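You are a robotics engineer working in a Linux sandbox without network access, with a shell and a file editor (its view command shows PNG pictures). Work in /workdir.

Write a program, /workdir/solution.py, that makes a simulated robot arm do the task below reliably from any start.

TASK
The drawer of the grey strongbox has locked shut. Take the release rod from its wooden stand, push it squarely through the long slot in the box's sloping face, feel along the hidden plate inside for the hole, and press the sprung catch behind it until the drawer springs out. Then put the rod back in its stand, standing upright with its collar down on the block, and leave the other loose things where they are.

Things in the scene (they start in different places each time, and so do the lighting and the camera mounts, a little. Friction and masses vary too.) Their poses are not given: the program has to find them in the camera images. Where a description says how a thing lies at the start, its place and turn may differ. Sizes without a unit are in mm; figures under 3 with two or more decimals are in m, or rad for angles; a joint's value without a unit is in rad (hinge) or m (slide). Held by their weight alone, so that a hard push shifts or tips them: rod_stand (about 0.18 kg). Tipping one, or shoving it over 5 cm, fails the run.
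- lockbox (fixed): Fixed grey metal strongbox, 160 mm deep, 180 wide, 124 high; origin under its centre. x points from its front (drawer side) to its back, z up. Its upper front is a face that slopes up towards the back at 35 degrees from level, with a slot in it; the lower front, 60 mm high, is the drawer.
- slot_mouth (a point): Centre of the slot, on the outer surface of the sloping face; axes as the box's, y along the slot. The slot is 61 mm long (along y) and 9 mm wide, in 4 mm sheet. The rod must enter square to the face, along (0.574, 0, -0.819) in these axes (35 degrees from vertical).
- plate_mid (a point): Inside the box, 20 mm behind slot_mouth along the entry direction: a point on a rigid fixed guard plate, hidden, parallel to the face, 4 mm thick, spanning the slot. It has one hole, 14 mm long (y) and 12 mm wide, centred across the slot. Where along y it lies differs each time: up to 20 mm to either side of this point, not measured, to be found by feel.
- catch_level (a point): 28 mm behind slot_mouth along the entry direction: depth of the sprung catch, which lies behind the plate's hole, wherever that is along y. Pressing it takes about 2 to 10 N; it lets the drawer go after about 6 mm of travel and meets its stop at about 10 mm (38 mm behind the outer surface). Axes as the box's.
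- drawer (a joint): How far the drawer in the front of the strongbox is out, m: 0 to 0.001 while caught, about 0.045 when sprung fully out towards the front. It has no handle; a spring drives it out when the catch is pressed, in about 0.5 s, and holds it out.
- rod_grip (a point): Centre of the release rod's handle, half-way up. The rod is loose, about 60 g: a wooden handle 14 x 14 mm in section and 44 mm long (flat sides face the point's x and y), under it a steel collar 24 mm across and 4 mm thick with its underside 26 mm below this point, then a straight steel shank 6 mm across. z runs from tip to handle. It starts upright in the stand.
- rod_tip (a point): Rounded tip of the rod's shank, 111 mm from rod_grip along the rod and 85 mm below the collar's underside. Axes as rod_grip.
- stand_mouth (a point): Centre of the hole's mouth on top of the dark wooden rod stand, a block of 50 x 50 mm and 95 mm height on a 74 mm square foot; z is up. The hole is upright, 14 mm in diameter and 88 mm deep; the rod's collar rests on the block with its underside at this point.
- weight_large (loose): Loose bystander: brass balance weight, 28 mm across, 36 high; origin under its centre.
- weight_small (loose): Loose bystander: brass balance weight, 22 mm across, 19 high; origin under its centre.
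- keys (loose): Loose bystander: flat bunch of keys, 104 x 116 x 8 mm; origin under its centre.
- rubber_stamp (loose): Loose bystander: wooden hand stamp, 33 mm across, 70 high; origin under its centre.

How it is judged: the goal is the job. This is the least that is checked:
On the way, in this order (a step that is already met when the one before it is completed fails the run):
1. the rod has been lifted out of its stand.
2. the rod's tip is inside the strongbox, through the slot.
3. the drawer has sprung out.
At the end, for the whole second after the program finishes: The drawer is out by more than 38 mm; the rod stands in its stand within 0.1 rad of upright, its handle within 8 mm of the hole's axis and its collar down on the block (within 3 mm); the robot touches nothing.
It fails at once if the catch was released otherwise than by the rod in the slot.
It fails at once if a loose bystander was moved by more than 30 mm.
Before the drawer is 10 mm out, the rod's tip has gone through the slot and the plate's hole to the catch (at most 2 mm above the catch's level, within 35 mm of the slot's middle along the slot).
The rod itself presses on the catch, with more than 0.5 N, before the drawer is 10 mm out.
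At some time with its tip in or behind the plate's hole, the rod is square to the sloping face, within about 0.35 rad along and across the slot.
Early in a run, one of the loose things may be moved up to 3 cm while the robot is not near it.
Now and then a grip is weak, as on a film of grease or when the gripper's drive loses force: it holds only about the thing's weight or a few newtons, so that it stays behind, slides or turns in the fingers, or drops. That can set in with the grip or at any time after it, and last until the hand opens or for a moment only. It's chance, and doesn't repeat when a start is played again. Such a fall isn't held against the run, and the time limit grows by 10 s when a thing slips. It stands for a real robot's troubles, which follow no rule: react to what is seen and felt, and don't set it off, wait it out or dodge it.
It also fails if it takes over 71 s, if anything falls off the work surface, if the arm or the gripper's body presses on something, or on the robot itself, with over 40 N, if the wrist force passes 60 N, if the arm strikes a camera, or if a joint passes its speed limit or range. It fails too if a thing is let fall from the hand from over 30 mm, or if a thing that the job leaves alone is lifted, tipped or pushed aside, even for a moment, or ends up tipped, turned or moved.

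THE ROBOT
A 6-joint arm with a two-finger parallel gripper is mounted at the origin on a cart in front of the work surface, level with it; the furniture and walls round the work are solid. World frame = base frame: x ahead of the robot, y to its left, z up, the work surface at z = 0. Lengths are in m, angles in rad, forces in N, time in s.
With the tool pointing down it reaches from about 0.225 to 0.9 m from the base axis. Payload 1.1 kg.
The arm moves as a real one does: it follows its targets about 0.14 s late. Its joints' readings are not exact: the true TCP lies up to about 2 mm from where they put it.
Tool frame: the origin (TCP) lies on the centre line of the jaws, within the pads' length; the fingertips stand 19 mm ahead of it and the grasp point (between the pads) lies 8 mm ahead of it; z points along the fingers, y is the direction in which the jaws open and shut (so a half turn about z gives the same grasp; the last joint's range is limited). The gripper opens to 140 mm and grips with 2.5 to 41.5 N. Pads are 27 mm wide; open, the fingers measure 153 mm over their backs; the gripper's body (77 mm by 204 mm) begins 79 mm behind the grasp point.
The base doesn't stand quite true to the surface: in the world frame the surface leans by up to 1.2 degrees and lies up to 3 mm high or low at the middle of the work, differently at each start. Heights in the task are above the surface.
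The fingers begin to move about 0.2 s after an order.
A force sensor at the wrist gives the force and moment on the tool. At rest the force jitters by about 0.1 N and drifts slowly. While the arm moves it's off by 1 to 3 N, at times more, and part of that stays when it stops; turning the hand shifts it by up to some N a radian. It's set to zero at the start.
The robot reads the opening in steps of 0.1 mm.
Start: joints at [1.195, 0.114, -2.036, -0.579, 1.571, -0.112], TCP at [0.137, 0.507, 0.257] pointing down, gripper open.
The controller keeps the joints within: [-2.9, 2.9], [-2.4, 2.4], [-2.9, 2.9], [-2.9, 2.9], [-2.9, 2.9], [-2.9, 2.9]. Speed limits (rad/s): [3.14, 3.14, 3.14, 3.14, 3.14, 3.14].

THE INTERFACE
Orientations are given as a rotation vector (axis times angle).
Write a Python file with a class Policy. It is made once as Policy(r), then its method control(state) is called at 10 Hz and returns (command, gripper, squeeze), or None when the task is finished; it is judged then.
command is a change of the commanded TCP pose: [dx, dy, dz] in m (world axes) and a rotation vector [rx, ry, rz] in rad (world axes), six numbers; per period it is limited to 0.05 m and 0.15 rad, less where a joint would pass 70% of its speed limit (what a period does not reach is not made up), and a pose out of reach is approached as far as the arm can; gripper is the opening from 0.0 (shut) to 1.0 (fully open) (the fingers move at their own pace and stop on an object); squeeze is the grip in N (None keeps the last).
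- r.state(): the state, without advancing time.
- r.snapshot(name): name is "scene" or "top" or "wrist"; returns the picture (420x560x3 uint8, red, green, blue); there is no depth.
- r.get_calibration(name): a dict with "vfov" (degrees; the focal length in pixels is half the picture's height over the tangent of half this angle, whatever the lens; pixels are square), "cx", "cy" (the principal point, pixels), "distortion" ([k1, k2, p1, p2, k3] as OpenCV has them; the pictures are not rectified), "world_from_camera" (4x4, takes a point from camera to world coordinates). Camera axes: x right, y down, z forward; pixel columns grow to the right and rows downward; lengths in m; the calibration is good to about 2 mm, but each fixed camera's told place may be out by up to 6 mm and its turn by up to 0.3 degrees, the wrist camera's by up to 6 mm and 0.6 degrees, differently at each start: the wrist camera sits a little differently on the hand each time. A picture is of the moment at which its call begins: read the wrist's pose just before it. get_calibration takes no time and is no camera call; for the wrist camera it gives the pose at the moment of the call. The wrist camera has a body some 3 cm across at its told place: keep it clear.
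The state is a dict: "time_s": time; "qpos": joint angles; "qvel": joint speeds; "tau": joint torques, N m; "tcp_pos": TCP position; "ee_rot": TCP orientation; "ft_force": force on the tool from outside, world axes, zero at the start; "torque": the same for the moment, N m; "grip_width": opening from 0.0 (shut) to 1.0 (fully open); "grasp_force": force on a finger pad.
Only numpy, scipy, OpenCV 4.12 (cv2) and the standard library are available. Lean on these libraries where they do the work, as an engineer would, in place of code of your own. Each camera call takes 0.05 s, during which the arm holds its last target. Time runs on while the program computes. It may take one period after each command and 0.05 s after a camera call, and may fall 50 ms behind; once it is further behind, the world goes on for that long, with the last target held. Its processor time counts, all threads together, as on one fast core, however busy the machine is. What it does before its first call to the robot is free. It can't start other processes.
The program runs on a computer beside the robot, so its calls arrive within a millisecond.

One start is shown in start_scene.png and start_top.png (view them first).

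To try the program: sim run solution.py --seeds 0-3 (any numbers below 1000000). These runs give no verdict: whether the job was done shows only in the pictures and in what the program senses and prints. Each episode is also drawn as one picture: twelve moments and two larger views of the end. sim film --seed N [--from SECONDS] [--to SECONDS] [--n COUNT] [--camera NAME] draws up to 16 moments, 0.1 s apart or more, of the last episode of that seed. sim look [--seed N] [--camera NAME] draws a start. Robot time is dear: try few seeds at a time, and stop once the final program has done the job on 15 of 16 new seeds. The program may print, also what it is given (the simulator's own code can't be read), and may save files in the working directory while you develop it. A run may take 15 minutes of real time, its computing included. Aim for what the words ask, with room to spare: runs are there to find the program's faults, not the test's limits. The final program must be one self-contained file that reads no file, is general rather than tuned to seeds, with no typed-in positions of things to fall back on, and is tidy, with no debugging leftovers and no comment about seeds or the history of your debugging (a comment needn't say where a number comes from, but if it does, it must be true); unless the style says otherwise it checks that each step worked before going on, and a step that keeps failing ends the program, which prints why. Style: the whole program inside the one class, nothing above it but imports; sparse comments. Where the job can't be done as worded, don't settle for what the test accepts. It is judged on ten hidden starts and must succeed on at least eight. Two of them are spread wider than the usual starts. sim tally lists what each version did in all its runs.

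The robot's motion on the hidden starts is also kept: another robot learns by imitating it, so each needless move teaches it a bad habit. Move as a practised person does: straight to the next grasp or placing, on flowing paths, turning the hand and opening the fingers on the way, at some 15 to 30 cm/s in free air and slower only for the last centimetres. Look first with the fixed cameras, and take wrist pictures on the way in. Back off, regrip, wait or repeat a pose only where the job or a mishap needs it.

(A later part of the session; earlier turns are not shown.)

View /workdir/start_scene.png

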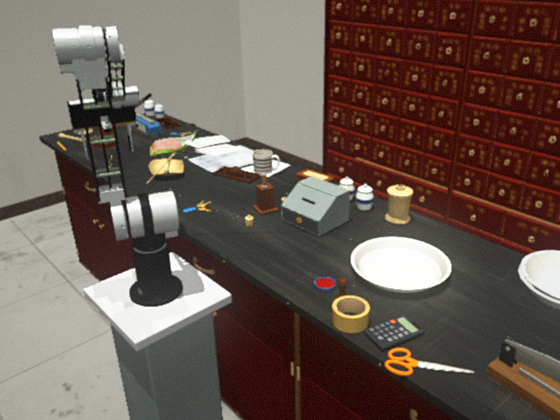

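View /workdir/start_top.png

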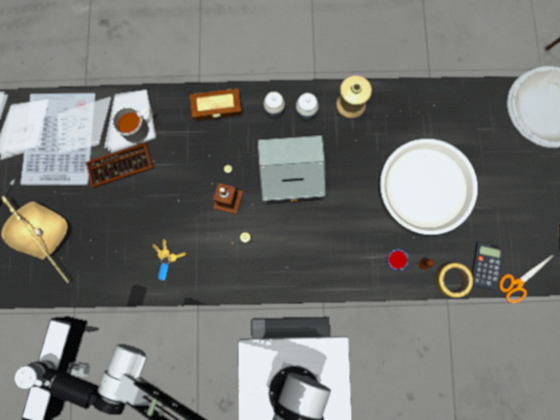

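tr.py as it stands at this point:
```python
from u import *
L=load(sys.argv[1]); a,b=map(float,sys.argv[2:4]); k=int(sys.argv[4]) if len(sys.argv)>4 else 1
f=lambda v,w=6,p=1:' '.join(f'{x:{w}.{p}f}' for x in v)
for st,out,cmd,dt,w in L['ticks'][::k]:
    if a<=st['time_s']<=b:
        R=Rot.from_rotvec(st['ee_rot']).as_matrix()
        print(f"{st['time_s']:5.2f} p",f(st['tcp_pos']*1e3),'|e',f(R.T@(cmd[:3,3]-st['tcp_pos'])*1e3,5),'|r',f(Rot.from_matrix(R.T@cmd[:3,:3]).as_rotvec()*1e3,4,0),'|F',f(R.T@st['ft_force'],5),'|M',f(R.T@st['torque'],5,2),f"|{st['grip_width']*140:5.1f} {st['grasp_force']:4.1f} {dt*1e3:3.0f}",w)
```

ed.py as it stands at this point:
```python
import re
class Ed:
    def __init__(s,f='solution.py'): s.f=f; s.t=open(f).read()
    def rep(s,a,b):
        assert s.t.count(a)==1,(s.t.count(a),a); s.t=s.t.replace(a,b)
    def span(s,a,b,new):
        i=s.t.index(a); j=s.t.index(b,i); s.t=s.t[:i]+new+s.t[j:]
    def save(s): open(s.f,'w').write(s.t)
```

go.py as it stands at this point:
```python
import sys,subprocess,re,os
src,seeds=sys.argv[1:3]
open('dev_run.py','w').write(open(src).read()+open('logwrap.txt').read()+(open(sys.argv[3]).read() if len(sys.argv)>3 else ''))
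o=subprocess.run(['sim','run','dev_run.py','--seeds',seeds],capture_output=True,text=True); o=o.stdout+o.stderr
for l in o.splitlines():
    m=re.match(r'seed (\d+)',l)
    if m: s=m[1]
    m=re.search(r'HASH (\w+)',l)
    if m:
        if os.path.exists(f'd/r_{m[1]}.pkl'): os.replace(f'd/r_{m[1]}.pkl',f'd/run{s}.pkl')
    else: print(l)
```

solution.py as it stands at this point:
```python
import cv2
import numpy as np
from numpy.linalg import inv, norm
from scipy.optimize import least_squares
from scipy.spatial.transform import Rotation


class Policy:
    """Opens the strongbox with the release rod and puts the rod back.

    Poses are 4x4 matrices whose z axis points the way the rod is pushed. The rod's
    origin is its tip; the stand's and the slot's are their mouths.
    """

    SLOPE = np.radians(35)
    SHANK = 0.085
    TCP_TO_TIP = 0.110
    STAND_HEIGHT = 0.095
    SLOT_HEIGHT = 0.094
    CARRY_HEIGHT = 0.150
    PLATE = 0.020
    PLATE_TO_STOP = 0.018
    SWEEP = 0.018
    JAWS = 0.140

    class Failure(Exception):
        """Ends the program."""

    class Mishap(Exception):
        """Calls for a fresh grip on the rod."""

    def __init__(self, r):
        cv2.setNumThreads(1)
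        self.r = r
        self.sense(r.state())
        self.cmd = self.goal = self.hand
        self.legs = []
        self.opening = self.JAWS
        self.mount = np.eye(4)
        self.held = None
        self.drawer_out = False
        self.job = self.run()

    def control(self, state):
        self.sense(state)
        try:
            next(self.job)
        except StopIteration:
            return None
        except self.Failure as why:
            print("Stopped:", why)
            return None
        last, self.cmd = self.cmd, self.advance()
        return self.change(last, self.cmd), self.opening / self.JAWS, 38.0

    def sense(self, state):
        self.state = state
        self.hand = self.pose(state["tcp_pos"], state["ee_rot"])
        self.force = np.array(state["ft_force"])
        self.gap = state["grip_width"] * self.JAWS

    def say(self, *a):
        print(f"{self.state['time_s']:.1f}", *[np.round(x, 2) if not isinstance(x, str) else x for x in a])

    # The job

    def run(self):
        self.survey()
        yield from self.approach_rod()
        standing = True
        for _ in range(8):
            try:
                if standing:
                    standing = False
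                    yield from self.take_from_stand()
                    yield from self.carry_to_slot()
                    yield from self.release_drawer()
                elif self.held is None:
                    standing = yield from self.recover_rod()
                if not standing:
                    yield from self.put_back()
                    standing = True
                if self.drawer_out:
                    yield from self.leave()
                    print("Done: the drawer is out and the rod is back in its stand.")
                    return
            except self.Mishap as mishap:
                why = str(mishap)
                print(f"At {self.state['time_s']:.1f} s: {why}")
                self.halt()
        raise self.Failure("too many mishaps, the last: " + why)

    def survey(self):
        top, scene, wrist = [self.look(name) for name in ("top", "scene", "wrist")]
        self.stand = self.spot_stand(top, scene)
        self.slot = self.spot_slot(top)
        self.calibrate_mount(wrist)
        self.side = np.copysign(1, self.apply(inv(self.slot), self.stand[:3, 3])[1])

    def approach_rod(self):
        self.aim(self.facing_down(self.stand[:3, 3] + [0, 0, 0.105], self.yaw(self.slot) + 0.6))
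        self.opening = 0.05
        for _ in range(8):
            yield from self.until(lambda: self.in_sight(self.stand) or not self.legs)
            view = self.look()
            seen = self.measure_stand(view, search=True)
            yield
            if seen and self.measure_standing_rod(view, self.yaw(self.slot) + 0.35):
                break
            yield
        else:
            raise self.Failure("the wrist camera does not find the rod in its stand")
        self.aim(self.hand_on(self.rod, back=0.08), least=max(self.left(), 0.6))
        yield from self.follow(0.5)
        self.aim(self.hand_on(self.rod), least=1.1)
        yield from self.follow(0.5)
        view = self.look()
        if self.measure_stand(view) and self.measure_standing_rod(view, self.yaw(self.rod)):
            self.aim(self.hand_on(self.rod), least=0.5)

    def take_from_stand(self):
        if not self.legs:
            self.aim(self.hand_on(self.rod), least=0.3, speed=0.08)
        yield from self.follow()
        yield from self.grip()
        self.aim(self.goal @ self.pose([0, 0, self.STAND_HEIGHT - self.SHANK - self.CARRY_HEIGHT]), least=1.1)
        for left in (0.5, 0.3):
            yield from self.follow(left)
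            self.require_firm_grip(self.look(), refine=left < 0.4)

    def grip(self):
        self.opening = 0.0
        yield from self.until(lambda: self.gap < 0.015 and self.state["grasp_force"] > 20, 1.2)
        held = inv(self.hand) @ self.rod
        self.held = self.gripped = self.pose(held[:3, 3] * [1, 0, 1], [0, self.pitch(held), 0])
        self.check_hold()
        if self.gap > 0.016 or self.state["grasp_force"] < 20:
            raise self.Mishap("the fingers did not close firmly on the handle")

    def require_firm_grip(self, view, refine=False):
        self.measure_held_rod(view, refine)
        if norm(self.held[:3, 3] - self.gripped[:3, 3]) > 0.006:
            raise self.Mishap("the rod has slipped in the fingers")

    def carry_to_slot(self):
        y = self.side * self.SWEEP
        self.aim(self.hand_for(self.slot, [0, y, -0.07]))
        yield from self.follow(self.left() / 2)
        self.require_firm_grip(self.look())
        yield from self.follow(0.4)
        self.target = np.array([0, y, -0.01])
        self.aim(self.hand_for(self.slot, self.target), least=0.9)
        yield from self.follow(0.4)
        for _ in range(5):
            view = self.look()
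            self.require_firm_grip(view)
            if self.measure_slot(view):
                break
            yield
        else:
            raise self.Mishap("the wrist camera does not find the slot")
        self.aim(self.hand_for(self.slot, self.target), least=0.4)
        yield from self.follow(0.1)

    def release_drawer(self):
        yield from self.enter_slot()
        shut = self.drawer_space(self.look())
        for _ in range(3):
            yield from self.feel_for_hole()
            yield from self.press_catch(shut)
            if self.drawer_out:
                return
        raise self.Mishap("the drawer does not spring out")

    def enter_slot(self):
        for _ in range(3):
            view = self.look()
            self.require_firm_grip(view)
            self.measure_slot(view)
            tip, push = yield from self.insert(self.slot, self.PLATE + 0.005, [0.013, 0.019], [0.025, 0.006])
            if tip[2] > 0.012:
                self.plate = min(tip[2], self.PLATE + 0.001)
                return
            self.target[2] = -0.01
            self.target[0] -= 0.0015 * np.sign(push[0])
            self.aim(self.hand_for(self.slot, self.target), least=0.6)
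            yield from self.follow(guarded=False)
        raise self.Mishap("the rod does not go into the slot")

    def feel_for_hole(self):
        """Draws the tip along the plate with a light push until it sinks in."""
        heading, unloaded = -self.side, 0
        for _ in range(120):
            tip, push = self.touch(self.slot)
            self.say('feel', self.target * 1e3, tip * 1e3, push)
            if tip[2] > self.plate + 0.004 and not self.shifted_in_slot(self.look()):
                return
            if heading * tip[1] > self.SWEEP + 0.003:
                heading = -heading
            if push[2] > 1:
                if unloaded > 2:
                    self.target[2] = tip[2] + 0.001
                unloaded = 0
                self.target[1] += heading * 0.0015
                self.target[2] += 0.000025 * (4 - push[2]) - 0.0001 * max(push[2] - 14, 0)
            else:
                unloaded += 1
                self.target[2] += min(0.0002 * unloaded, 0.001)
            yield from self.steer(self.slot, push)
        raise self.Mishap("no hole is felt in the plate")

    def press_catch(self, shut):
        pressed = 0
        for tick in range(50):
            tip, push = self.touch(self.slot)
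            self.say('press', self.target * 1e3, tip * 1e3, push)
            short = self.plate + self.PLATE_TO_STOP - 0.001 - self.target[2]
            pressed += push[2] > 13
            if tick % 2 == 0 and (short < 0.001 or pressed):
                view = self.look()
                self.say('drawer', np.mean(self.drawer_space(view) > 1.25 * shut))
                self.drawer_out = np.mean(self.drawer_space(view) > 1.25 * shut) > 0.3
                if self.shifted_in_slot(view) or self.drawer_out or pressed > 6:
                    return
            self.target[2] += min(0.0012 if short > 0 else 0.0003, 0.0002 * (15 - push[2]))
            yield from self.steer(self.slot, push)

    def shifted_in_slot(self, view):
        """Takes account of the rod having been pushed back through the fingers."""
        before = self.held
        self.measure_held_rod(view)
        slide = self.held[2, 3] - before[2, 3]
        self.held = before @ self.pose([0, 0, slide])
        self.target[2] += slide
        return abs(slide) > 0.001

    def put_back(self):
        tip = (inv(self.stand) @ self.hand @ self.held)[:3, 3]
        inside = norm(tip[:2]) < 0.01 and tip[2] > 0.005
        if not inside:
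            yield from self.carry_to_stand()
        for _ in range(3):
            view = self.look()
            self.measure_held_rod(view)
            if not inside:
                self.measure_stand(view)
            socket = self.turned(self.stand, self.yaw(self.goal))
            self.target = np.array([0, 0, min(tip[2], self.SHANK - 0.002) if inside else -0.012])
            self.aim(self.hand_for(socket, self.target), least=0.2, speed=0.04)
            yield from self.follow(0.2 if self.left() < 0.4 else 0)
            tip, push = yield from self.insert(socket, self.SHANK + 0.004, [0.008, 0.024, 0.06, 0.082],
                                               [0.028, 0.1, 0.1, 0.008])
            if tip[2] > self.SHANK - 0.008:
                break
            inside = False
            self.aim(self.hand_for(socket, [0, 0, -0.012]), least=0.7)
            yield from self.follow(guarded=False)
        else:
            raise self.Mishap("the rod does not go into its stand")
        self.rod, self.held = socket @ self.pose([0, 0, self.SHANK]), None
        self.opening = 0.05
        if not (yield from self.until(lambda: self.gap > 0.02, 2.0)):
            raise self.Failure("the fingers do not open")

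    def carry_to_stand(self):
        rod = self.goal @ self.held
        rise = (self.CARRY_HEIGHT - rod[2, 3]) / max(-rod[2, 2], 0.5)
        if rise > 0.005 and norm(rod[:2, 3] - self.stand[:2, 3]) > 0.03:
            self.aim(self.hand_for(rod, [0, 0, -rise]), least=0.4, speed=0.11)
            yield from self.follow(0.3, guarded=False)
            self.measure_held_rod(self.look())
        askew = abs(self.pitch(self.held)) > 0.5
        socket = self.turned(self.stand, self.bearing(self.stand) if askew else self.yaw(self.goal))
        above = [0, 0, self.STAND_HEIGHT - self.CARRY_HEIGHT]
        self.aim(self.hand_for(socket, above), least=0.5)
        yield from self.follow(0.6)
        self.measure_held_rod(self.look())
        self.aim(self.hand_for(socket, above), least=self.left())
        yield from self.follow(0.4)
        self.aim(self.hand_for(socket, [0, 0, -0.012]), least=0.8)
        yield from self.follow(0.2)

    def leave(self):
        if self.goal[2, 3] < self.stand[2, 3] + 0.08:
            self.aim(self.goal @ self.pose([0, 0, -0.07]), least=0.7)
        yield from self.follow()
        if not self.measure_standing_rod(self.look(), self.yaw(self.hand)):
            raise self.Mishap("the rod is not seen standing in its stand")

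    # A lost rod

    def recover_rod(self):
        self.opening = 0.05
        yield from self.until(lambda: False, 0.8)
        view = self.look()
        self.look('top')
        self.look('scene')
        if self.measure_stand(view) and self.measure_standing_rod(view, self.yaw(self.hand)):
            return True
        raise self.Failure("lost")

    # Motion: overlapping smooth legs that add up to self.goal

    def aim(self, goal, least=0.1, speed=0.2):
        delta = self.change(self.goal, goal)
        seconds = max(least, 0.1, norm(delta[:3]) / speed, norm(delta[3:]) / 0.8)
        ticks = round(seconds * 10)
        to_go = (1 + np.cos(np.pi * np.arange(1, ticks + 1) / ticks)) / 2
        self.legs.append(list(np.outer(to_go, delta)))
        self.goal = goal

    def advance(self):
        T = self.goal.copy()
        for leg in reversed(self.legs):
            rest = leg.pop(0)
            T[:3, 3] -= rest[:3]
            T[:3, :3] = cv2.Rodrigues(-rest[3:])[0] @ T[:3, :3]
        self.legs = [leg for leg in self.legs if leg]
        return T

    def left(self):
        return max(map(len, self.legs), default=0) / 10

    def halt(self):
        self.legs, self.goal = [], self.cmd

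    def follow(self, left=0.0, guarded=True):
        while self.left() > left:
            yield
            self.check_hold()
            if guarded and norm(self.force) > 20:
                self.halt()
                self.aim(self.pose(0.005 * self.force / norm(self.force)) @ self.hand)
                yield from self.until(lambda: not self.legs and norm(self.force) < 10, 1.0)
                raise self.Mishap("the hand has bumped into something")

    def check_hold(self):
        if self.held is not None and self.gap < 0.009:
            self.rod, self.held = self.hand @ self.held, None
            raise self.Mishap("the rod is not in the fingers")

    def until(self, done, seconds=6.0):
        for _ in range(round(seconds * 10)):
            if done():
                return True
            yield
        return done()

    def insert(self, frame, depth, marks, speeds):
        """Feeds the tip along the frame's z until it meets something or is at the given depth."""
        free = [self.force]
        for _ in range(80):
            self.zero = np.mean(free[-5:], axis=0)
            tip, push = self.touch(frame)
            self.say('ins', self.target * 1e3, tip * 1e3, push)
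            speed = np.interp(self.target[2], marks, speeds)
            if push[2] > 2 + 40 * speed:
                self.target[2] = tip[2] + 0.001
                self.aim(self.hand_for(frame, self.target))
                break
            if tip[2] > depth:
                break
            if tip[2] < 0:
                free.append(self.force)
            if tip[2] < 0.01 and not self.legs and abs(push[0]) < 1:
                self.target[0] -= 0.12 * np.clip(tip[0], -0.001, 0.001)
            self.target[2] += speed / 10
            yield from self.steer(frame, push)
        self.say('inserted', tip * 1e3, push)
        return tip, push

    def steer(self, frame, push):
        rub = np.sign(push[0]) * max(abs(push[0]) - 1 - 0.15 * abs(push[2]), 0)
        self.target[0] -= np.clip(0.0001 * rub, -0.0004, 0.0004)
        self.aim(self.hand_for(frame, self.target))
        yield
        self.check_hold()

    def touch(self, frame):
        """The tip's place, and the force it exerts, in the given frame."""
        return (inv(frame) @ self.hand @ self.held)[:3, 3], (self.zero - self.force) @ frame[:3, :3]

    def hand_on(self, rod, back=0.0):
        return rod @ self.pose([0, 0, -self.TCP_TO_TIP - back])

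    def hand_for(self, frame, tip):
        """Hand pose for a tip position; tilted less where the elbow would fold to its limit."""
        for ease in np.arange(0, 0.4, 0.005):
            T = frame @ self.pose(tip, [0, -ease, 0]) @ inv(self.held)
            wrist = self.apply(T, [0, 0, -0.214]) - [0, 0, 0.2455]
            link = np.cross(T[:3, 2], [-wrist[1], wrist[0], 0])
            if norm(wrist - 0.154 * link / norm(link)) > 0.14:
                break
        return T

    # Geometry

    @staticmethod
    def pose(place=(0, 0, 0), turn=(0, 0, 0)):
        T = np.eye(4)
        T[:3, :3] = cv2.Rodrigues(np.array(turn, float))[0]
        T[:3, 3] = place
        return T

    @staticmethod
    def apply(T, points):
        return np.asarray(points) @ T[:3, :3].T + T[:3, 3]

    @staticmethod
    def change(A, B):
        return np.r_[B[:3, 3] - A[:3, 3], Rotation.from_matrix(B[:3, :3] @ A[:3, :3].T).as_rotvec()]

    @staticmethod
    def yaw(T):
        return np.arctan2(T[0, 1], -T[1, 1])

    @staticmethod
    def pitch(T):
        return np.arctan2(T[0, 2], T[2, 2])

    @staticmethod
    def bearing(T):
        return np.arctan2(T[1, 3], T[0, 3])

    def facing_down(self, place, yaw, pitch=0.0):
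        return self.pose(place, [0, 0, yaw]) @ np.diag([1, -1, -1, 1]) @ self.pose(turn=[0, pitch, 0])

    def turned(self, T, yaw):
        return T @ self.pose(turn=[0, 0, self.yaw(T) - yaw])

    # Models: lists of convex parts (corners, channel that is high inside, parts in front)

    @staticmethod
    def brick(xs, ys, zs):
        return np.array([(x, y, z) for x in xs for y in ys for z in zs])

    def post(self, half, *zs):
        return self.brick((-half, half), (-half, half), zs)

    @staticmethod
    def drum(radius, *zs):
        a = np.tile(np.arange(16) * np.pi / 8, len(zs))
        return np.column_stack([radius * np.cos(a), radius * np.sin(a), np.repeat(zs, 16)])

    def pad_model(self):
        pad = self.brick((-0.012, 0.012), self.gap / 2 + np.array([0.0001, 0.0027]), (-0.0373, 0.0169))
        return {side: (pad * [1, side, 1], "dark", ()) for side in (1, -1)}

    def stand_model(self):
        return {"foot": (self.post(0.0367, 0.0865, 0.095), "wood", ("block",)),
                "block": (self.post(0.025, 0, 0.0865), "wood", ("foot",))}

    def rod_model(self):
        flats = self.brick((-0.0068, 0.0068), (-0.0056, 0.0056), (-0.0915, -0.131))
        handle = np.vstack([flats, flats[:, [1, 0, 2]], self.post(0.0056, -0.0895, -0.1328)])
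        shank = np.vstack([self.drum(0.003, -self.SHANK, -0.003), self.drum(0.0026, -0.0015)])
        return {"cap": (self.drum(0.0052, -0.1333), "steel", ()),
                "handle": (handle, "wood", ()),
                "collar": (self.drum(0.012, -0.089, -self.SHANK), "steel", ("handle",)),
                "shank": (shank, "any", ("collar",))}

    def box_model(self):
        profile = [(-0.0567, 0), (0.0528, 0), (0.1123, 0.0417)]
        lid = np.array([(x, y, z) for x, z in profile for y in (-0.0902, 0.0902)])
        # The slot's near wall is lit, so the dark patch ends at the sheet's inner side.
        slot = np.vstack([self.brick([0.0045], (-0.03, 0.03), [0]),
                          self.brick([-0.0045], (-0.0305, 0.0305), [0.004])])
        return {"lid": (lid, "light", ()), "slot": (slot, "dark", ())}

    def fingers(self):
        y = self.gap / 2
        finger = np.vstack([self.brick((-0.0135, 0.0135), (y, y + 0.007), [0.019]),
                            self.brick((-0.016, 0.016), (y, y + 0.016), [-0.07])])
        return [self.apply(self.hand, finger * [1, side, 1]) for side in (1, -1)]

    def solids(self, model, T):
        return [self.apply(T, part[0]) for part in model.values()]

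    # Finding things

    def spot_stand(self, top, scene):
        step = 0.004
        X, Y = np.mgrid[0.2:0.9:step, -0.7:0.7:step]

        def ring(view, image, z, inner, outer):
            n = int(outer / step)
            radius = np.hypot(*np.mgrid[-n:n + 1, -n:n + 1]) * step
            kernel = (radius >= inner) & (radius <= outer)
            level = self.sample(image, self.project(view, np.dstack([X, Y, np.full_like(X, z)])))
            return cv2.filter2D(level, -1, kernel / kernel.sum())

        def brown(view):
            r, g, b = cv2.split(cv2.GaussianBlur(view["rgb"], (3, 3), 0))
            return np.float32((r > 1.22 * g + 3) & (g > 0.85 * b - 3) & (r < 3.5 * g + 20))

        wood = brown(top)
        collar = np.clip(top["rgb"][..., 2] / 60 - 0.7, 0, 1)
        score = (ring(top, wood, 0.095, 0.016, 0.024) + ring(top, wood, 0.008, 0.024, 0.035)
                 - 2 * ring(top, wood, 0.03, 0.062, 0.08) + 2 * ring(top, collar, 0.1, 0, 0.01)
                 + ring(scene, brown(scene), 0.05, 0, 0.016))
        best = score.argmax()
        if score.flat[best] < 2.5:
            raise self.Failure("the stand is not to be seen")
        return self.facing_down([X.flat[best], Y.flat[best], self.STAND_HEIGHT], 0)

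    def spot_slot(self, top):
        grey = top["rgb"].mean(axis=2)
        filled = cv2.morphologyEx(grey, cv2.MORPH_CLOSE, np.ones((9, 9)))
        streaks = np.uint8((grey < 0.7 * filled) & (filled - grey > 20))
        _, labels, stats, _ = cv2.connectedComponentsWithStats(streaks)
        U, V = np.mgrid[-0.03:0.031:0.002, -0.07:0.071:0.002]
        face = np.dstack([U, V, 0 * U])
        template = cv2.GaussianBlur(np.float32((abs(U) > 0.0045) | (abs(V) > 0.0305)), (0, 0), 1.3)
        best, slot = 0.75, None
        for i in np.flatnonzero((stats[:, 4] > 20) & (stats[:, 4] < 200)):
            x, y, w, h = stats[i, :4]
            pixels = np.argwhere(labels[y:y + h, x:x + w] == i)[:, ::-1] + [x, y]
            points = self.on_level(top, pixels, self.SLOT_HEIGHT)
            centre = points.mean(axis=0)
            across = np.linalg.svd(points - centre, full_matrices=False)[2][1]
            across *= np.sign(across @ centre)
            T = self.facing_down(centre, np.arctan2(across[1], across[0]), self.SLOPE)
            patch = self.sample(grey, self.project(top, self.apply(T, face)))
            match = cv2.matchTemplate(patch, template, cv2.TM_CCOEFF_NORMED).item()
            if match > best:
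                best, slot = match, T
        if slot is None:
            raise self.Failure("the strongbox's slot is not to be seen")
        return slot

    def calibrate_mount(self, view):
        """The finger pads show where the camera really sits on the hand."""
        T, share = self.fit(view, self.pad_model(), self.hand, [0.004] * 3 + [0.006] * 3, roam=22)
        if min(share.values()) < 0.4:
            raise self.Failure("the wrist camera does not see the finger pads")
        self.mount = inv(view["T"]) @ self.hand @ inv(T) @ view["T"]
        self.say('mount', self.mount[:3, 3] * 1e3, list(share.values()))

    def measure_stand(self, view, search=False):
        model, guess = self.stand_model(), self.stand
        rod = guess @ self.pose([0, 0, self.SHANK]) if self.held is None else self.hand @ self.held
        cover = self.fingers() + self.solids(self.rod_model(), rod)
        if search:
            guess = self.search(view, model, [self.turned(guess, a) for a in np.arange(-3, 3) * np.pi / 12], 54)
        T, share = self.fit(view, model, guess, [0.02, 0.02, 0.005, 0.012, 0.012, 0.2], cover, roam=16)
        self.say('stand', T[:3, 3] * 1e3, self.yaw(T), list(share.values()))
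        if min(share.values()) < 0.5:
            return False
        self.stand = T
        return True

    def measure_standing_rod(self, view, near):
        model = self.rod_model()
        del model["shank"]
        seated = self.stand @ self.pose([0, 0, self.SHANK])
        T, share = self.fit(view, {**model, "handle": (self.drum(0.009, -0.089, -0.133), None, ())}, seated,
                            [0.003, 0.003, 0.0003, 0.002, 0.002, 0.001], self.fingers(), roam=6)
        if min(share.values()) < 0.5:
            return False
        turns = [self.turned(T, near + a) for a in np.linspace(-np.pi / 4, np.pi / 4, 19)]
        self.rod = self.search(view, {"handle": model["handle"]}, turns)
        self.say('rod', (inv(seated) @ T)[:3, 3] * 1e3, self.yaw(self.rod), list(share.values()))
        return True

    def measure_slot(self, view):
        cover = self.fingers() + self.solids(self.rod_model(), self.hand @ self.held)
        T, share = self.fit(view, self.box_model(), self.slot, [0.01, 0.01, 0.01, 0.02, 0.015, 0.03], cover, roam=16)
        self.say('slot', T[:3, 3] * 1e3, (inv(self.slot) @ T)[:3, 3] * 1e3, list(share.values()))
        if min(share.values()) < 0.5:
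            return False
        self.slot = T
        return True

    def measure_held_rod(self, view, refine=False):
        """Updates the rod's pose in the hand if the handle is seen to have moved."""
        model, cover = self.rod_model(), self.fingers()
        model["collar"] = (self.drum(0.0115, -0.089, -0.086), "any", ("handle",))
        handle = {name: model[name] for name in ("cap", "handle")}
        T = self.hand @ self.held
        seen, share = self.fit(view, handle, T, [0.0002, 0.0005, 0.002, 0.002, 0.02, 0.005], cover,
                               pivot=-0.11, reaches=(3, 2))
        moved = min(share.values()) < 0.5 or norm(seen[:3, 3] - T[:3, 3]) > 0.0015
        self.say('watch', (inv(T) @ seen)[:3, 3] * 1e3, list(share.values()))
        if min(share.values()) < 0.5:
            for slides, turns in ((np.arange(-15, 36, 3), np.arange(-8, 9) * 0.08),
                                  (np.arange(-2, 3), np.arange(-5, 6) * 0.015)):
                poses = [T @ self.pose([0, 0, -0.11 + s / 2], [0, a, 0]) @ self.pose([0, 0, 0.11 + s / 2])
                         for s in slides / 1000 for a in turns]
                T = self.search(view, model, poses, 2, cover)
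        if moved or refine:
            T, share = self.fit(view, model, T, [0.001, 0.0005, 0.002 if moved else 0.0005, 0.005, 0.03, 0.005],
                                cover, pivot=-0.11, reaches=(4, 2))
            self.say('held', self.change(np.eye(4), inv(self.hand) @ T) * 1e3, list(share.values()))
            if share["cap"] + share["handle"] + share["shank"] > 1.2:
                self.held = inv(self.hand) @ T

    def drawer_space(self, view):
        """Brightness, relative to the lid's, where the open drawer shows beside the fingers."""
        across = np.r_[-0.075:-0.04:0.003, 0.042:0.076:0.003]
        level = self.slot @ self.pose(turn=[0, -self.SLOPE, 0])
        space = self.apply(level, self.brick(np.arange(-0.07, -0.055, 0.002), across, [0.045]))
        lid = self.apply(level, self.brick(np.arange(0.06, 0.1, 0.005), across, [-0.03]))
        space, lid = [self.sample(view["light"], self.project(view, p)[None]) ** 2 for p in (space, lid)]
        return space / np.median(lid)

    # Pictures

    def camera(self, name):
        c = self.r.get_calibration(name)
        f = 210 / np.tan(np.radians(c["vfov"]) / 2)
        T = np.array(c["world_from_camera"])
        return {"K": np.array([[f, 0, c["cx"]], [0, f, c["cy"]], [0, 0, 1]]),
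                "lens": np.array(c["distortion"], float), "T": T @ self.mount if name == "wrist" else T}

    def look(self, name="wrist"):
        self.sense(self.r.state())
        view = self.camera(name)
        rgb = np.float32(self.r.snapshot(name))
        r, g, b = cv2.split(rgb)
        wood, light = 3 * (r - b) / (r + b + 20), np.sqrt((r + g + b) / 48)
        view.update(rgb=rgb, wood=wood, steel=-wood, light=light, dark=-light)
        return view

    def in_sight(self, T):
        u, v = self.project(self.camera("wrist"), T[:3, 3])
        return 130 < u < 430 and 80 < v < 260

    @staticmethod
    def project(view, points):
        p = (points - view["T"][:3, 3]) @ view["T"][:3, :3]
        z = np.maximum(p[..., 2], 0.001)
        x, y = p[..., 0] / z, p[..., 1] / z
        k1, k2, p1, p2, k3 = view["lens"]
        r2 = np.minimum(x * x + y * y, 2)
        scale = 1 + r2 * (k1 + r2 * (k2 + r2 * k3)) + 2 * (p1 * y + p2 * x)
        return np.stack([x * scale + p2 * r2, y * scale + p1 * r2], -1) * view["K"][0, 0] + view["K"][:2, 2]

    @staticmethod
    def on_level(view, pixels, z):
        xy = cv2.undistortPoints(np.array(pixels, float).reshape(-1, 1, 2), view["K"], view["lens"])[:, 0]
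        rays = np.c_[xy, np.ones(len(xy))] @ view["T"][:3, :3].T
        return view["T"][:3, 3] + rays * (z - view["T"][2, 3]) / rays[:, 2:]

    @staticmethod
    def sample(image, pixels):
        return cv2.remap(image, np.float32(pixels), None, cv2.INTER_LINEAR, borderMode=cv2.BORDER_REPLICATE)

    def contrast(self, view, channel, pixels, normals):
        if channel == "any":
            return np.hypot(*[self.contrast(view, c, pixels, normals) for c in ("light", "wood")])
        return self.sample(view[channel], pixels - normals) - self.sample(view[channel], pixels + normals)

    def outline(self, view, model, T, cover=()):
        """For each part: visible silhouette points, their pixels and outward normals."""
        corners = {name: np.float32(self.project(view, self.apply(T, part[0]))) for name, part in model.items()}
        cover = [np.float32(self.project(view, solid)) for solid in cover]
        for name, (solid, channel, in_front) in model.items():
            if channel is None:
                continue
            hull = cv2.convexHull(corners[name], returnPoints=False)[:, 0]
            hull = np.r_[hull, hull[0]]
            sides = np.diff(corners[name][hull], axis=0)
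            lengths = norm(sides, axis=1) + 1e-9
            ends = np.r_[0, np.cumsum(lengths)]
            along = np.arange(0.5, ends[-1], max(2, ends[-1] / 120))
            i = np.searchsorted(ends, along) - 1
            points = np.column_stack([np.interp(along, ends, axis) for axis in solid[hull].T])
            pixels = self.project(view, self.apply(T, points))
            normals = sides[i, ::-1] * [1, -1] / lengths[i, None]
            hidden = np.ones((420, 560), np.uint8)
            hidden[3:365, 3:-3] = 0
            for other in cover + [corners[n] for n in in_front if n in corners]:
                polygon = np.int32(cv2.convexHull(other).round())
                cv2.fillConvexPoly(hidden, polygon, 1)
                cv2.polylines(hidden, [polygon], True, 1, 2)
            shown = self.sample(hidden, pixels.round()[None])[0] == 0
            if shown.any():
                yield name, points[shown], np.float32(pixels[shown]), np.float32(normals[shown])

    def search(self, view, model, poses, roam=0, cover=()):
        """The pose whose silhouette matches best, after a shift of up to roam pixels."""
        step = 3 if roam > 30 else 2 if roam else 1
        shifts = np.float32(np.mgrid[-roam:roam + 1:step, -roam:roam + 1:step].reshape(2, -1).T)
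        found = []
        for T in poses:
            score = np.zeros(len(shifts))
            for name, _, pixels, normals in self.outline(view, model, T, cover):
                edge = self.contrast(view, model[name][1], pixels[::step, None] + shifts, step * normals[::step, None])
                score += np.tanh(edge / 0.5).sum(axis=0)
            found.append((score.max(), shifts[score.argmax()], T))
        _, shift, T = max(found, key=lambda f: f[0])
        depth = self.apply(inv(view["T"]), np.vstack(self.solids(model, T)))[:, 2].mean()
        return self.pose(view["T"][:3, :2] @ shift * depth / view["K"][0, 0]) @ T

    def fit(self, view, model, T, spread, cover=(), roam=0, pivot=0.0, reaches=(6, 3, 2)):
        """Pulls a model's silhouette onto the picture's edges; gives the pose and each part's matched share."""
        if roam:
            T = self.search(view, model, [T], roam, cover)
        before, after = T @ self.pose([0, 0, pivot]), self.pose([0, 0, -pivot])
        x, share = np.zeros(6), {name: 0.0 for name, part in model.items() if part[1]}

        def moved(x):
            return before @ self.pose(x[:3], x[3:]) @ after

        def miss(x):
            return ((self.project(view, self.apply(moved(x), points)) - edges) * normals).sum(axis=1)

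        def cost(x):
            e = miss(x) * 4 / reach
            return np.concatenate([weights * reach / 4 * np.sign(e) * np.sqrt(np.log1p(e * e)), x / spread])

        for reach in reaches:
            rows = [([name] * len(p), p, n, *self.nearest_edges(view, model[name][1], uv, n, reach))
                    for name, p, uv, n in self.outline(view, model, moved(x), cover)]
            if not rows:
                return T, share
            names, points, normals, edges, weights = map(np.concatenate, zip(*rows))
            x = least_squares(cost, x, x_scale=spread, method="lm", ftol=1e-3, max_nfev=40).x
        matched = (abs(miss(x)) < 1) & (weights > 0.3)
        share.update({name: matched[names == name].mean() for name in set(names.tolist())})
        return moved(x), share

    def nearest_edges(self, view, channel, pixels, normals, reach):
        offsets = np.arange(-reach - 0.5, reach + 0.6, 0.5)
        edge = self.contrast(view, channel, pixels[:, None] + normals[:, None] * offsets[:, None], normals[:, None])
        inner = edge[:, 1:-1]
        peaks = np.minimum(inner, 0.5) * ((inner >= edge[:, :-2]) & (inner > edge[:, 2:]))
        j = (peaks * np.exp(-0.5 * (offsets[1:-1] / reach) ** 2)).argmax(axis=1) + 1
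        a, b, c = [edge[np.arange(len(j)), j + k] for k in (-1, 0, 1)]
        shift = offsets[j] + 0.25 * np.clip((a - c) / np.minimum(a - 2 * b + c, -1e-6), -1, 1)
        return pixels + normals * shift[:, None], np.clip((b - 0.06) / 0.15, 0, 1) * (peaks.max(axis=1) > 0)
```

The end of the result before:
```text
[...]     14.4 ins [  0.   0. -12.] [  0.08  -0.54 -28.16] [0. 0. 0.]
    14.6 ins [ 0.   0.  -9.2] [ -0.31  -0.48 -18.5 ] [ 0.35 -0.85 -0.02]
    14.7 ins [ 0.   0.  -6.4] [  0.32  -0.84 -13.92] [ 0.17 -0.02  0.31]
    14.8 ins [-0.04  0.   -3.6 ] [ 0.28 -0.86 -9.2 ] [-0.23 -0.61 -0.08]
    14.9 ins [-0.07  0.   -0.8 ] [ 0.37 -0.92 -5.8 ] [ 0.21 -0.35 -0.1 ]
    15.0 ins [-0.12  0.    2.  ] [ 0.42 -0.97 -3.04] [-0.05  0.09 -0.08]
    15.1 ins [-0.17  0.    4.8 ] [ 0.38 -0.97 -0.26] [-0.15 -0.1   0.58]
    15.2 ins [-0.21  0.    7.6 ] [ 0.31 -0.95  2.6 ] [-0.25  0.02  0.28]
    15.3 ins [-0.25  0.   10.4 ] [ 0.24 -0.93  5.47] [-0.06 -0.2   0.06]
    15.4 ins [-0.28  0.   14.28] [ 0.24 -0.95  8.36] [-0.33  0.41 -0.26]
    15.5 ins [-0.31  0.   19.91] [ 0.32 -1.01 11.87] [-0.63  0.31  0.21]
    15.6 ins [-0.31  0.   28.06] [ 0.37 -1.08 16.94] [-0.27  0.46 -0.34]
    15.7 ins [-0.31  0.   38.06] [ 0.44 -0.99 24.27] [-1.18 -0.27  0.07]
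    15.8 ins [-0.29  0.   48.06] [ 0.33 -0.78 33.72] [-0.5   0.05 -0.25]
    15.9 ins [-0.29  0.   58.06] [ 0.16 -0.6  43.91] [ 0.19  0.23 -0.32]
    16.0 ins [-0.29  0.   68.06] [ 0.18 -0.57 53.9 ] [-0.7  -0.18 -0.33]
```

```bash
cd /workdir; python3 tr.py 1 3 5.6 | cut -c1-30,70-200
cat > e2.py <<'E'
from ed import Ed
e=Ed()
e.rep("TCP_TO_TIP = 0.110","TCP_TO_TIP = 0.108")
e.rep("    JAWS = 0.140\n","    STICTION = 0.0007\n    JAWS = 0.140\n")
e.rep("np.array([0, y, -0.01])","np.array([-self.STICTION, y, -0.01])")
e.span("    def measure_held_rod(","    def drawer_space",'''    def measure_held_rod(self, view, refine=False):
        """Updates the rod's pose in the hand if the handle is seen to have moved."""
        model, cover = self.rod_model(), self.fingers()
        model["collar"] = (self.drum(0.0115, -0.089, -0.086), "any", ("handle",))
        handle = {name: model[name] for name in ("cap", "handle")}
        slipping = [0.0002, 0.0005, 0.01, 0.002, 0.03, 0.005]

        def offset(T):
            seen, share = self.fit(view, handle, T, slipping, cover, pivot=-0.11, reaches=(3, 2))
            self.say('watch', (inv(T) @ seen)[:3, 3] * 1e3, list(share.values()))
            return (inv(T) @ seen)[:3, 3], min(share.values()) >= 0.5

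        T = self.hand @ self.held
        shift, found = offset(T)
        moved = not found or norm(shift - self.usual_shift) > (0.0012 if self.usual_shift.any() else 0.003)
        if not found:
            for slides, turns in ((np.arange(-15, 36, 3), np.arange(-8, 9) * 0.08),
                                  (np.arange(-2, 3), np.arange(-5, 6) * 0.015)):
                poses = [T @ self.pose([0, 0, -0.11 + s / 2], [0, a, 0]) @ self.pose([0, 0, 0.11 + s / 2])
                         for s in slides / 1000 for a in turns]
                T = self.search(view, model, poses, 2, cover)
        if moved or refine:
            spread = slipping if moved else [0.001, 0.0005, 0.0005, 0.005, 0.03, 0.005]
            T, share = self.fit(view, model, T, spread, cover, pivot=-0.11, reaches=(4, 2))
            self.say('held', self.change(np.eye(4), inv(self.hand) @ T) * 1e3, list(share.values()))
            if share["cap"] + share["handle"] + share["shank"] > 1.2:
                self.held, self.usual_shift = inv(self.hand) @ T, offset(T)[0]

''')
e.rep("        self.check_hold()\n        if self.gap > 0.016","        self.usual_shift = np.zeros(3)\n        self.check_hold()\n        if self.gap > 0.016")
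e.rep("    def say(self, *a):\n","    def say(self, *a):\n        np.set_printoptions(suppress=True, linewidth=200)\n")
e.save()
E
python3 e2.py; python3 go.py solution.py 5-16 > o.txt; grep -v -E " (feel|press|ins|mount|watch|rod \[.*|drawn,) " o.txt
```

```text
 3.05 p  421.9  413.1  122.6 |F  -1.1  -0.1  -0.1 |M  0.00  0.03 -0.00 | 50.0  0.0   0 take_from_stand/grip/until
 3.15 p  421.9  413.2  122.7 |F  -1.0  -0.2  -0.3 |M -0.02  0.01  0.01 | 36.5  0.0   0 take_from_stand/grip/until
 3.25 p  421.9  413.2  122.7 |F  -0.8  -0.3  -0.1 |M -0.01  0.02  0.01 | 15.6  0.0   0 take_from_stand/grip/until
 3.35 p  422.0  413.2  122.7 |F  -1.2  -0.0  -0.7 |M  0.02  0.02  0.01 | 13.9 38.0   1 take_from_stand/follow
 3.45 p  422.0  413.2  122.7 |F  -1.4  -0.3  -1.3 |M -0.01 -0.03  0.01 | 13.9 38.0   0 take_from_stand/follow
 3.55 p  421.1  412.5  123.1 |F  -0.8  -0.5   1.7 |M -0.01  0.03  0.00 | 13.9 38.0   0 take_from_stand/follow
 3.65 p  420.5  412.0  128.7 |F  -1.0  -0.1   2.5 |M -0.01 -0.00  0.01 | 13.9 38.0   0 take_from_stand/follow
 3.75 p  421.3  412.7  141.1 |F   0.3  -0.3   1.4 |M  0.02  0.03  0.00 | 13.9 38.0   0 take_from_stand/follow
 3.85 p  422.0  413.2  157.0 |F  -0.5  -0.6   1.9 |M -0.00  0.01  0.00 | 13.9 38.0   0 take_from_stand/follow
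 3.95 p  422.3  413.5  175.2 |F  -2.2   0.1   3.0 |M -0.00  0.01  0.00 | 13.9 38.0  18 take_from_stand/follow
 4.10 p  423.4  414.3  200.9 |F  -1.1  -0.4   0.9 |M  0.01  0.04  0.00 | 13.9 38.0   0 take_from_stand/follow
 4.20 p  422.8  413.8  214.7 |F  -1.3   0.3   1.4 |M -0.00 -0.01 -0.00 | 13.9 38.0  18 carry_to_slot/follow
 4.35 p  423.7  414.6  236.8 |F  -0.5  -0.2  -0.0 |M  0.02  0.03 -0.01 | 13.9 38.0   0 carry_to_slot/follow
 4.45 p  422.8  412.6  246.2 |F  -1.1  -0.5   0.6 |M  0.04  0.01 -0.01 | 13.9 38.0   1 carry_to_slot/follow
 4.55 p  423.1  407.1  255.9 |F   0.4  -0.9  -0.6 |M  0.06  0.03 -0.01 | 13.9 38.0   1 carry_to_slot/follow
 4.65 p  422.2  396.2  260.4 |F   0.0   0.1   0.1 |M  0.03 -0.00 -0.00 | 13.9 21.3   0 carry_to_slot/follow
 4.75 p  420.4  380.7  260.7 |F  -0.3  -0.8   0.0 |M  0.03 -0.03 -0.00 | 14.0  7.1   0 carry_to_slot/follow
 4.85 p  418.2  361.3  259.6 |F  -0.3  -0.8   0.5 |M  0.01 -0.06  0.01 | 13.9 38.0   0 carry_to_slot/follow
 4.95 p  415.7  338.4  258.5 |F  -2.0   0.1   0.9 |M  0.00 -0.10 -0.01 | 13.9 38.0   0 carry_to_slot/follow
 5.05 p  412.8  312.4  257.2 |F  -2.3  -0.4   0.7 |M  0.01 -0.14 -0.00 | 13.9 38.0   0 carry_to_slot/follow
 5.15 p  409.7  284.2  255.8 |F  -1.1   0.1   0.2 |M  0.01 -0.17  0.00 | 13.9 38.0   0 carry_to_slot/follow
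 5.25 p  406.4  254.2  254.2 |F  -1.6  -1.0   2.4 |M -0.03 -0.20 -0.01 | 13.9 38.0  18 carry_to_slot/follow
 5.40 p  401.1  215.8  251.7 |F  -2.2  -0.4   1.3 |M  0.04 -0.28 -0.01 | 13.9 38.0   0 carry_to_slot/follow
 5.50 p  399.4  191.8  251.2 |F  -1.3  -0.0   0.3 |M  0.01 -0.28  0.00 | 13.9 38.0   0 carry_to_slot/follow
 5.60 p  396.1  163.6  249.3 |F  -1.5  -1.1   1.3 |M -0.03 -0.35 -0.01 | 13.9 38.0   1 carry_to_slot/follow
seed 5: ran (20.05 s)
  peaks (forces smoothed over 0.04 s; joint_speed as a share of its limit): {'wrist_N': 8.81, 'joint_speed': 0.28}
  printed:
    1.8 stand [561.44 340.14  99.85] 0.18 [0.99 0.91]
    2.6 stand [560.88 341.72 101.8 ] 0.18 [0.97 1.  ]
    4.5 held [ -0.23   0.4  109.51  -3.63   3.59  -0.02] [1.   0.87 0.91 1.  ]
    6.8 slot [ 654.05 -120.89   89.2 ] [0.4  1.51 6.15] [0.9 1. ]
    7.2 slot [ 654.01 -120.8    89.23] [-0.03 -0.08 -0.06] [0.92 1.  ]
    8.9 inserted [  0.42 -18.65  19.48] [0.84 0.27 4.75]
    11.8 drawer 0.3
    15.1 stand [560.14 341.   101.9 ] 0.18 [1. 1.]
    17.7 inserted [ 0.52 -0.96 85.03] [ 0.55 -0.27  2.67]
    Done: the drawer is out and the rod is back in its stand.
seed 6: ran (18.15 s)
  peaks (forces smoothed over 0.04 s; joint_speed as a share of its limit): {'wrist_N': 9.92, 'joint_speed': 0.41}
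  printed:
    1.4 stand [481.15 329.47  98.94] -0.54 [0.97 0.92]
    2.7 stand [480.56 331.32 100.65] -0.54 [0.99 0.94]
    4.6 held [  1.04   0.56 109.06  -5.12   6.43   0.04] [0.96 0.83 1.   1.  ]
    6.3 slot [562.94  12.36  93.92] [-1.49 -0.17 -0.94] [0.98 1.  ]
    6.7 slot [563.03  12.52  93.94] [ 0.08 -0.16  0.03] [0.98 1.  ]
    8.4 inserted [  0.27 -18.71  19.8 ] [0.53 0.16 4.  ]
    10.7 drawer 0.47
    13.2 stand [480.22 330.98 100.82] -0.54 [0.99 1.  ]
    15.8 inserted [ 0.85 -1.17 85.02] [ 0.44 -0.33  4.87]
    Done: the drawer is out and the rod is back in its stand.
seed 7: ran (18.45 s)
  peaks (forces smoothed over 0.04 s; joint_speed as a share of its limit): {'wrist_N': 8.03, 'joint_speed': 0.4}
  printed:
    1.8 stand [573.76 320.91 101.84] -0.24 [1.   0.78]
    2.7 stand [572.83 322.96 103.72] -0.24 [0.99 0.97]
    4.6 held [  0.49   0.48 109.15  -4.24   2.99   0.07] [0.92 0.85 0.73 0.97]
    5.5 held [  0.23   0.46 108.95  -4.48   0.37   0.13] [0.92 0.8  1.   1.  ]
    6.5 slot [633.82 -56.43  93.4 ] [-2.66  2.75 -1.12] [0.9 1. ]
    6.8 slot [633.84 -56.19  93.6 ] [ 0.1  -0.25 -0.18] [0.93 1.  ]
    9.5 inserted [ -0.06 -18.65  25.49] [ 0.24 -0.25  0.08]
    10.6 drawer 0.47
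    13.3 stand [572.64 322.38 104.62] -0.24 [0.98 1.  ]
    16.1 inserted [ 0.83 -1.19 85.7 ] [ 1.01 -0.45  4.7 ]
    Done: the drawer is out and the rod is back in its stand.
seed 8: ran (19.15 s)
  peaks (forces smoothed over 0.04 s; joint_speed as a share of its limit): {'wrist_N': 8.12, 'joint_speed': 0.37}
  printed:
    1.4 stand [475.48 283.36  93.55] -0.32 [1.   0.89]
    2.3 stand [472.79 287.08  94.63] -0.32 [0.97 0.86]
    4.2 held [ -0.71   0.49 108.93  -5.27   2.55   0.07] [0.96 0.75 0.82 1.  ]
    6.1 slot [590.26 -46.31  91.44] [-0.84 -0.47  2.53] [1. 1.]
    6.5 slot [590.27 -46.01  91.47] [ 0.07 -0.29  0.01] [1. 1.]
    8.4 inserted [  0.25 -18.52  21.2 ] [0.51 0.02 3.32]
    11.3 drawer 0.33
    14.2 stand [472.54 286.82  95.51] -0.31 [0.97 1.  ]
    16.8 inserted [ 0.36 -0.85 85.62] [0.57 0.17 3.11]
    Done: the drawer is out and the rod is back in its stand.
seed 9: ran (19.25 s)
  peaks (forces smoothed over 0.04 s; joint_speed as a share of its limit): {'wrist_N': 7.95, 'joint_speed': 0.27}
  printed:
    1.8 stand [569.73 352.77  92.46] -0.03 [0.99 1.  ]
    2.6 stand [567.36 354.25  91.76] -0.02 [0.97 1.  ]
    4.5 held [ -1.21   0.22 109.02  -2.31   2.7    0.07] [0.93 0.83 1.   1.  ]
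    6.8 slot [581.14 -72.64  91.51] [-6.59  3.19 -1.58] [0.99 0.99]
    7.2 slot [580.97 -72.26  91.43] [-0.14 -0.4   0.01] [0.97 0.99]
    9.8 inserted [ -0.08 -18.58  25.6 ] [-0.27 -0.09  0.17]
    10.9 drawer 0.65
    14.2 stand [567.74 353.84  92.95] -0.02 [0.98 1.  ]
    16.9 inserted [ 0.78 -0.92 85.91] [ 0.99 -0.07  3.61]
    Done: the drawer is out and the rod is back in its stand.
seed 10: ran (20.65 s)
  peaks (forces smoothed over 0.04 s; joint_speed as a share of its limit): {'wrist_N': 8.69, 'joint_speed': 0.32}
  printed:
    1.9 stand [571.37 246.94  99.94] 0.39 [0.95 1.  ]
    2.8 stand [571.82 247.16  99.02] 0.38 [0.97 0.98]
    4.7 held [  0.26   0.38 109.4   -3.22   5.92  -0.11] [1.   0.75 0.64 1.  ]
    6.7 slot [ 642.65 -156.38   90.61] [-0.37  2.95  3.88] [0.88 1.  ]
    7.0 slot [ 642.62 -156.13   90.85] [ 0.06 -0.24 -0.25] [0.94 1.  ]
    8.9 inserted [  0.67 -18.59  19.89] [ 1.01 -0.13  5.62]
    12.6 drawer 0.78
    15.7 stand [571.11 247.13  99.2 ] 0.38 [0.99 1.  ]
    18.3 inserted [ 0.57 -0.98 84.97] [ 0.6  -0.21  2.76]
    Done: the drawer is out and the rod is back in its stand.
seed 11: ran (19.95 s)
  peaks (forces smoothed over 0.04 s; joint_speed as a share of its limit): {'wrist_N': 11.02, 'joint_speed': 0.36}
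  printed:
    1.4 stand [550.29 420.49  96.28] -0.17 [0.91 0.75]
    1.7 stand [550.18 421.51  93.67] -0.17 [0.94 0.94]
    1.9 stand [551.92 421.83  93.8 ] -0.17 [0.91 0.85]
    3.1 stand [546.66 423.05  93.22] -0.16 [0.95 0.84]
    5.0 held [  0.89   0.45 109.45  -4.24  12.9    0.14] [0.96 0.77 0.55 1.  ]
    7.4 slot [642.47 -63.96  91.36] [ 5.74 -0.64  7.24] [0.92 1.  ]
    7.8 slot [642.68 -63.41  91.09] [-0.11 -0.6   0.25] [0.94 1.  ]
    10.4 inserted [  0.11 -18.66  25.15] [-0.13  0.23  0.03]
    11.5 drawer 0.69
    14.8 stand [546.42 422.52  94.29] -0.16 [0.97 1.  ]
    17.6 inserted [ 0.77 -1.47 85.9 ] [ 0.24 -0.56  4.4 ]
    Done: the drawer is out and the rod is back in its stand.
seed 12: ran (6.1 s, 0.05 s of it while the program computed)
  peaks (forces smoothed over 0.04 s; joint_speed as a share of its limit): {'wrist_N': 1.08, 'joint_speed': 0.2}
  printed:
    2.8 stand [858.67 249.05  91.79] 0.07 [0.79 0.01]
    3.0 stand [856.92 249.43  82.52] 0.08 [0.83 0.41]
    3.3 stand [860.69 252.27  86.21] 0.08 [0.58 0.44]
    3.5 stand [860.79 254.03  85.69] 0.07 [0.7  0.03]
    3.8 stand [855.56 255.78  94.86] 0.07 [0.87 0.39]
    4.0 stand [855.83 257.14  88.89] 0.07 [0.73 0.4 ]
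    4.3 stand [855.64 257.62  87.06] 0.07 [0.7  0.43]
    4.5 stand [855.68 257.64  87.19] 0.07 [0.71 0.42]
    Stopped: the wrist camera does not find the rod in its stand
seed 13: ran (18.4 s, 0.05 s of it while the program computed)
  peaks (forces smoothed over 0.04 s; joint_speed as a share of its limit): {'wrist_N': 7.38, 'joint_speed': 0.38}
  printed:
    1.3 stand [487.11 442.47  99.68] -0.26 [0.97 1.  ]
    2.1 stand [486.65 443.18 100.11] -0.26 [0.97 0.87]
    4.0 held [  0.44   0.65 109.04  -5.31   4.59   0.04] [0.93 0.79 0.75 1.  ]
    6.2 slot [544.5   20.54  92.73] [-3.72  3.47 -1.05] [0.99 1.  ]
    6.5 slot [544.48  20.78  92.53] [-0.15 -0.24  0.13] [0.95 1.  ]
    9.2 inserted [ -0.09 -18.67  25.49] [-0.14  0.04  0.1 ]
    10.2 drawer 0.7
    13.3 stand [487.12 442.45 101.21] -0.26 [0.97 0.92]
    16.1 inserted [ 0.85 -1.21 85.91] [ 0.85 -0.34  3.78]
    Done: the drawer is out and the rod is back in its stand.
seed 14: ran (19.15 s)
  peaks (forces smoothed over 0.04 s; joint_speed as a share of its limit): {'wrist_N': 9.57, 'joint_speed': 0.39}
  printed:
    1.1 stand [419.81 392.91  90.79] 0.28 [0.97 0.96]
    2.0 stand [418.81 395.03  92.95] 0.29 [0.97 0.98]
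    3.9 held [  0.6    0.26 109.09  -2.57   6.96  -0.01] [0.96 0.79 0.64 1.  ]
    6.2 slot [568.74 -25.65  93.48] [-0.78  7.99  0.09] [1. 1.]
    6.5 slot [568.93 -25.44  93.17] [ 0.01 -0.17  0.38] [0.99 1.  ]
    8.3 inserted [  0.32 -18.5   19.98] [0.29 0.06 3.67]
    11.0 drawer 0.8
    14.2 stand [418.6  394.89  93.07] 0.29 [1. 1.]
    16.8 inserted [ 0.25 -0.62 84.93] [ 1.08 -0.33  3.31]
    Done: the drawer is out and the rod is back in its stand.
seed 15: ran (18.5 s)
  peaks (forces smoothed over 0.04 s; joint_speed as a share of its limit): {'wrist_N': 9.31, 'joint_speed': 0.65}
  printed:
    1.8 stand [516.9  224.54 100.26] 0.33 [0.89 0.8 ]
    2.0 stand [517.41 225.87 100.99] 0.32 [0.95 0.93]
    2.9 stand [515.77 228.75  95.56] 0.33 [0.99 0.92]
    5.0 held [  0.28  -0.13 108.52   0.55  10.76  -0.02] [1.   0.67 0.82 1.  ]
    6.0 slot [537.36  47.44  89.14] [-1.29  3.    5.04] [0.96 0.99]
    6.4 slot [537.59  47.92  88.8 ] [-0.12 -0.52  0.34] [0.97 0.99]
    8.2 inserted [  0.33 -18.91  20.28] [ 0.3  -0.43  4.75]
    11.8 drawer 0.45
    13.8 stand [514.56 230.07  93.97] 0.33 [0.99 1.  ]
    16.1 inserted [ 0.29 -0.93 83.12] [ 0.7  -0.39  2.54]
    Done: the drawer is out and the rod is back in its stand.
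seed 16: ran (21.55 s)
  peaks (forces smoothed over 0.04 s; joint_speed as a share of its limit): {'wrist_N': 8.51, 'joint_speed': 0.34}
  printed:
    1.6 stand [526.42 295.15  95.42] -0.38 [1.   0.89]
    2.5 stand [525.15 297.27  96.21] -0.39 [0.97 1.  ]
    4.4 held [ -0.24   0.5  109.35  -5.35   2.1    0.12] [0.93 0.68 1.   1.  ]
    6.7 slot [ 656.37 -148.68   95.99] [ 1.79 -2.87 -1.17] [0.92 0.99]
    7.0 slot [ 656.4  -148.34   96.09] [ 0.06 -0.34 -0.09] [0.89 0.99]
    9.0 inserted [  0.46 -18.59  20.68] [0.77 0.7  4.57]
    13.2 drawer 0.83
    16.4 stand [525.49 297.18  97.43] -0.38 [1. 1.]
    19.2 inserted [ 0.52 -0.83 85.96] [ 0.66 -0.21  2.39]
    Done: the drawer is out and the rod is back in its stand.
12 run
```

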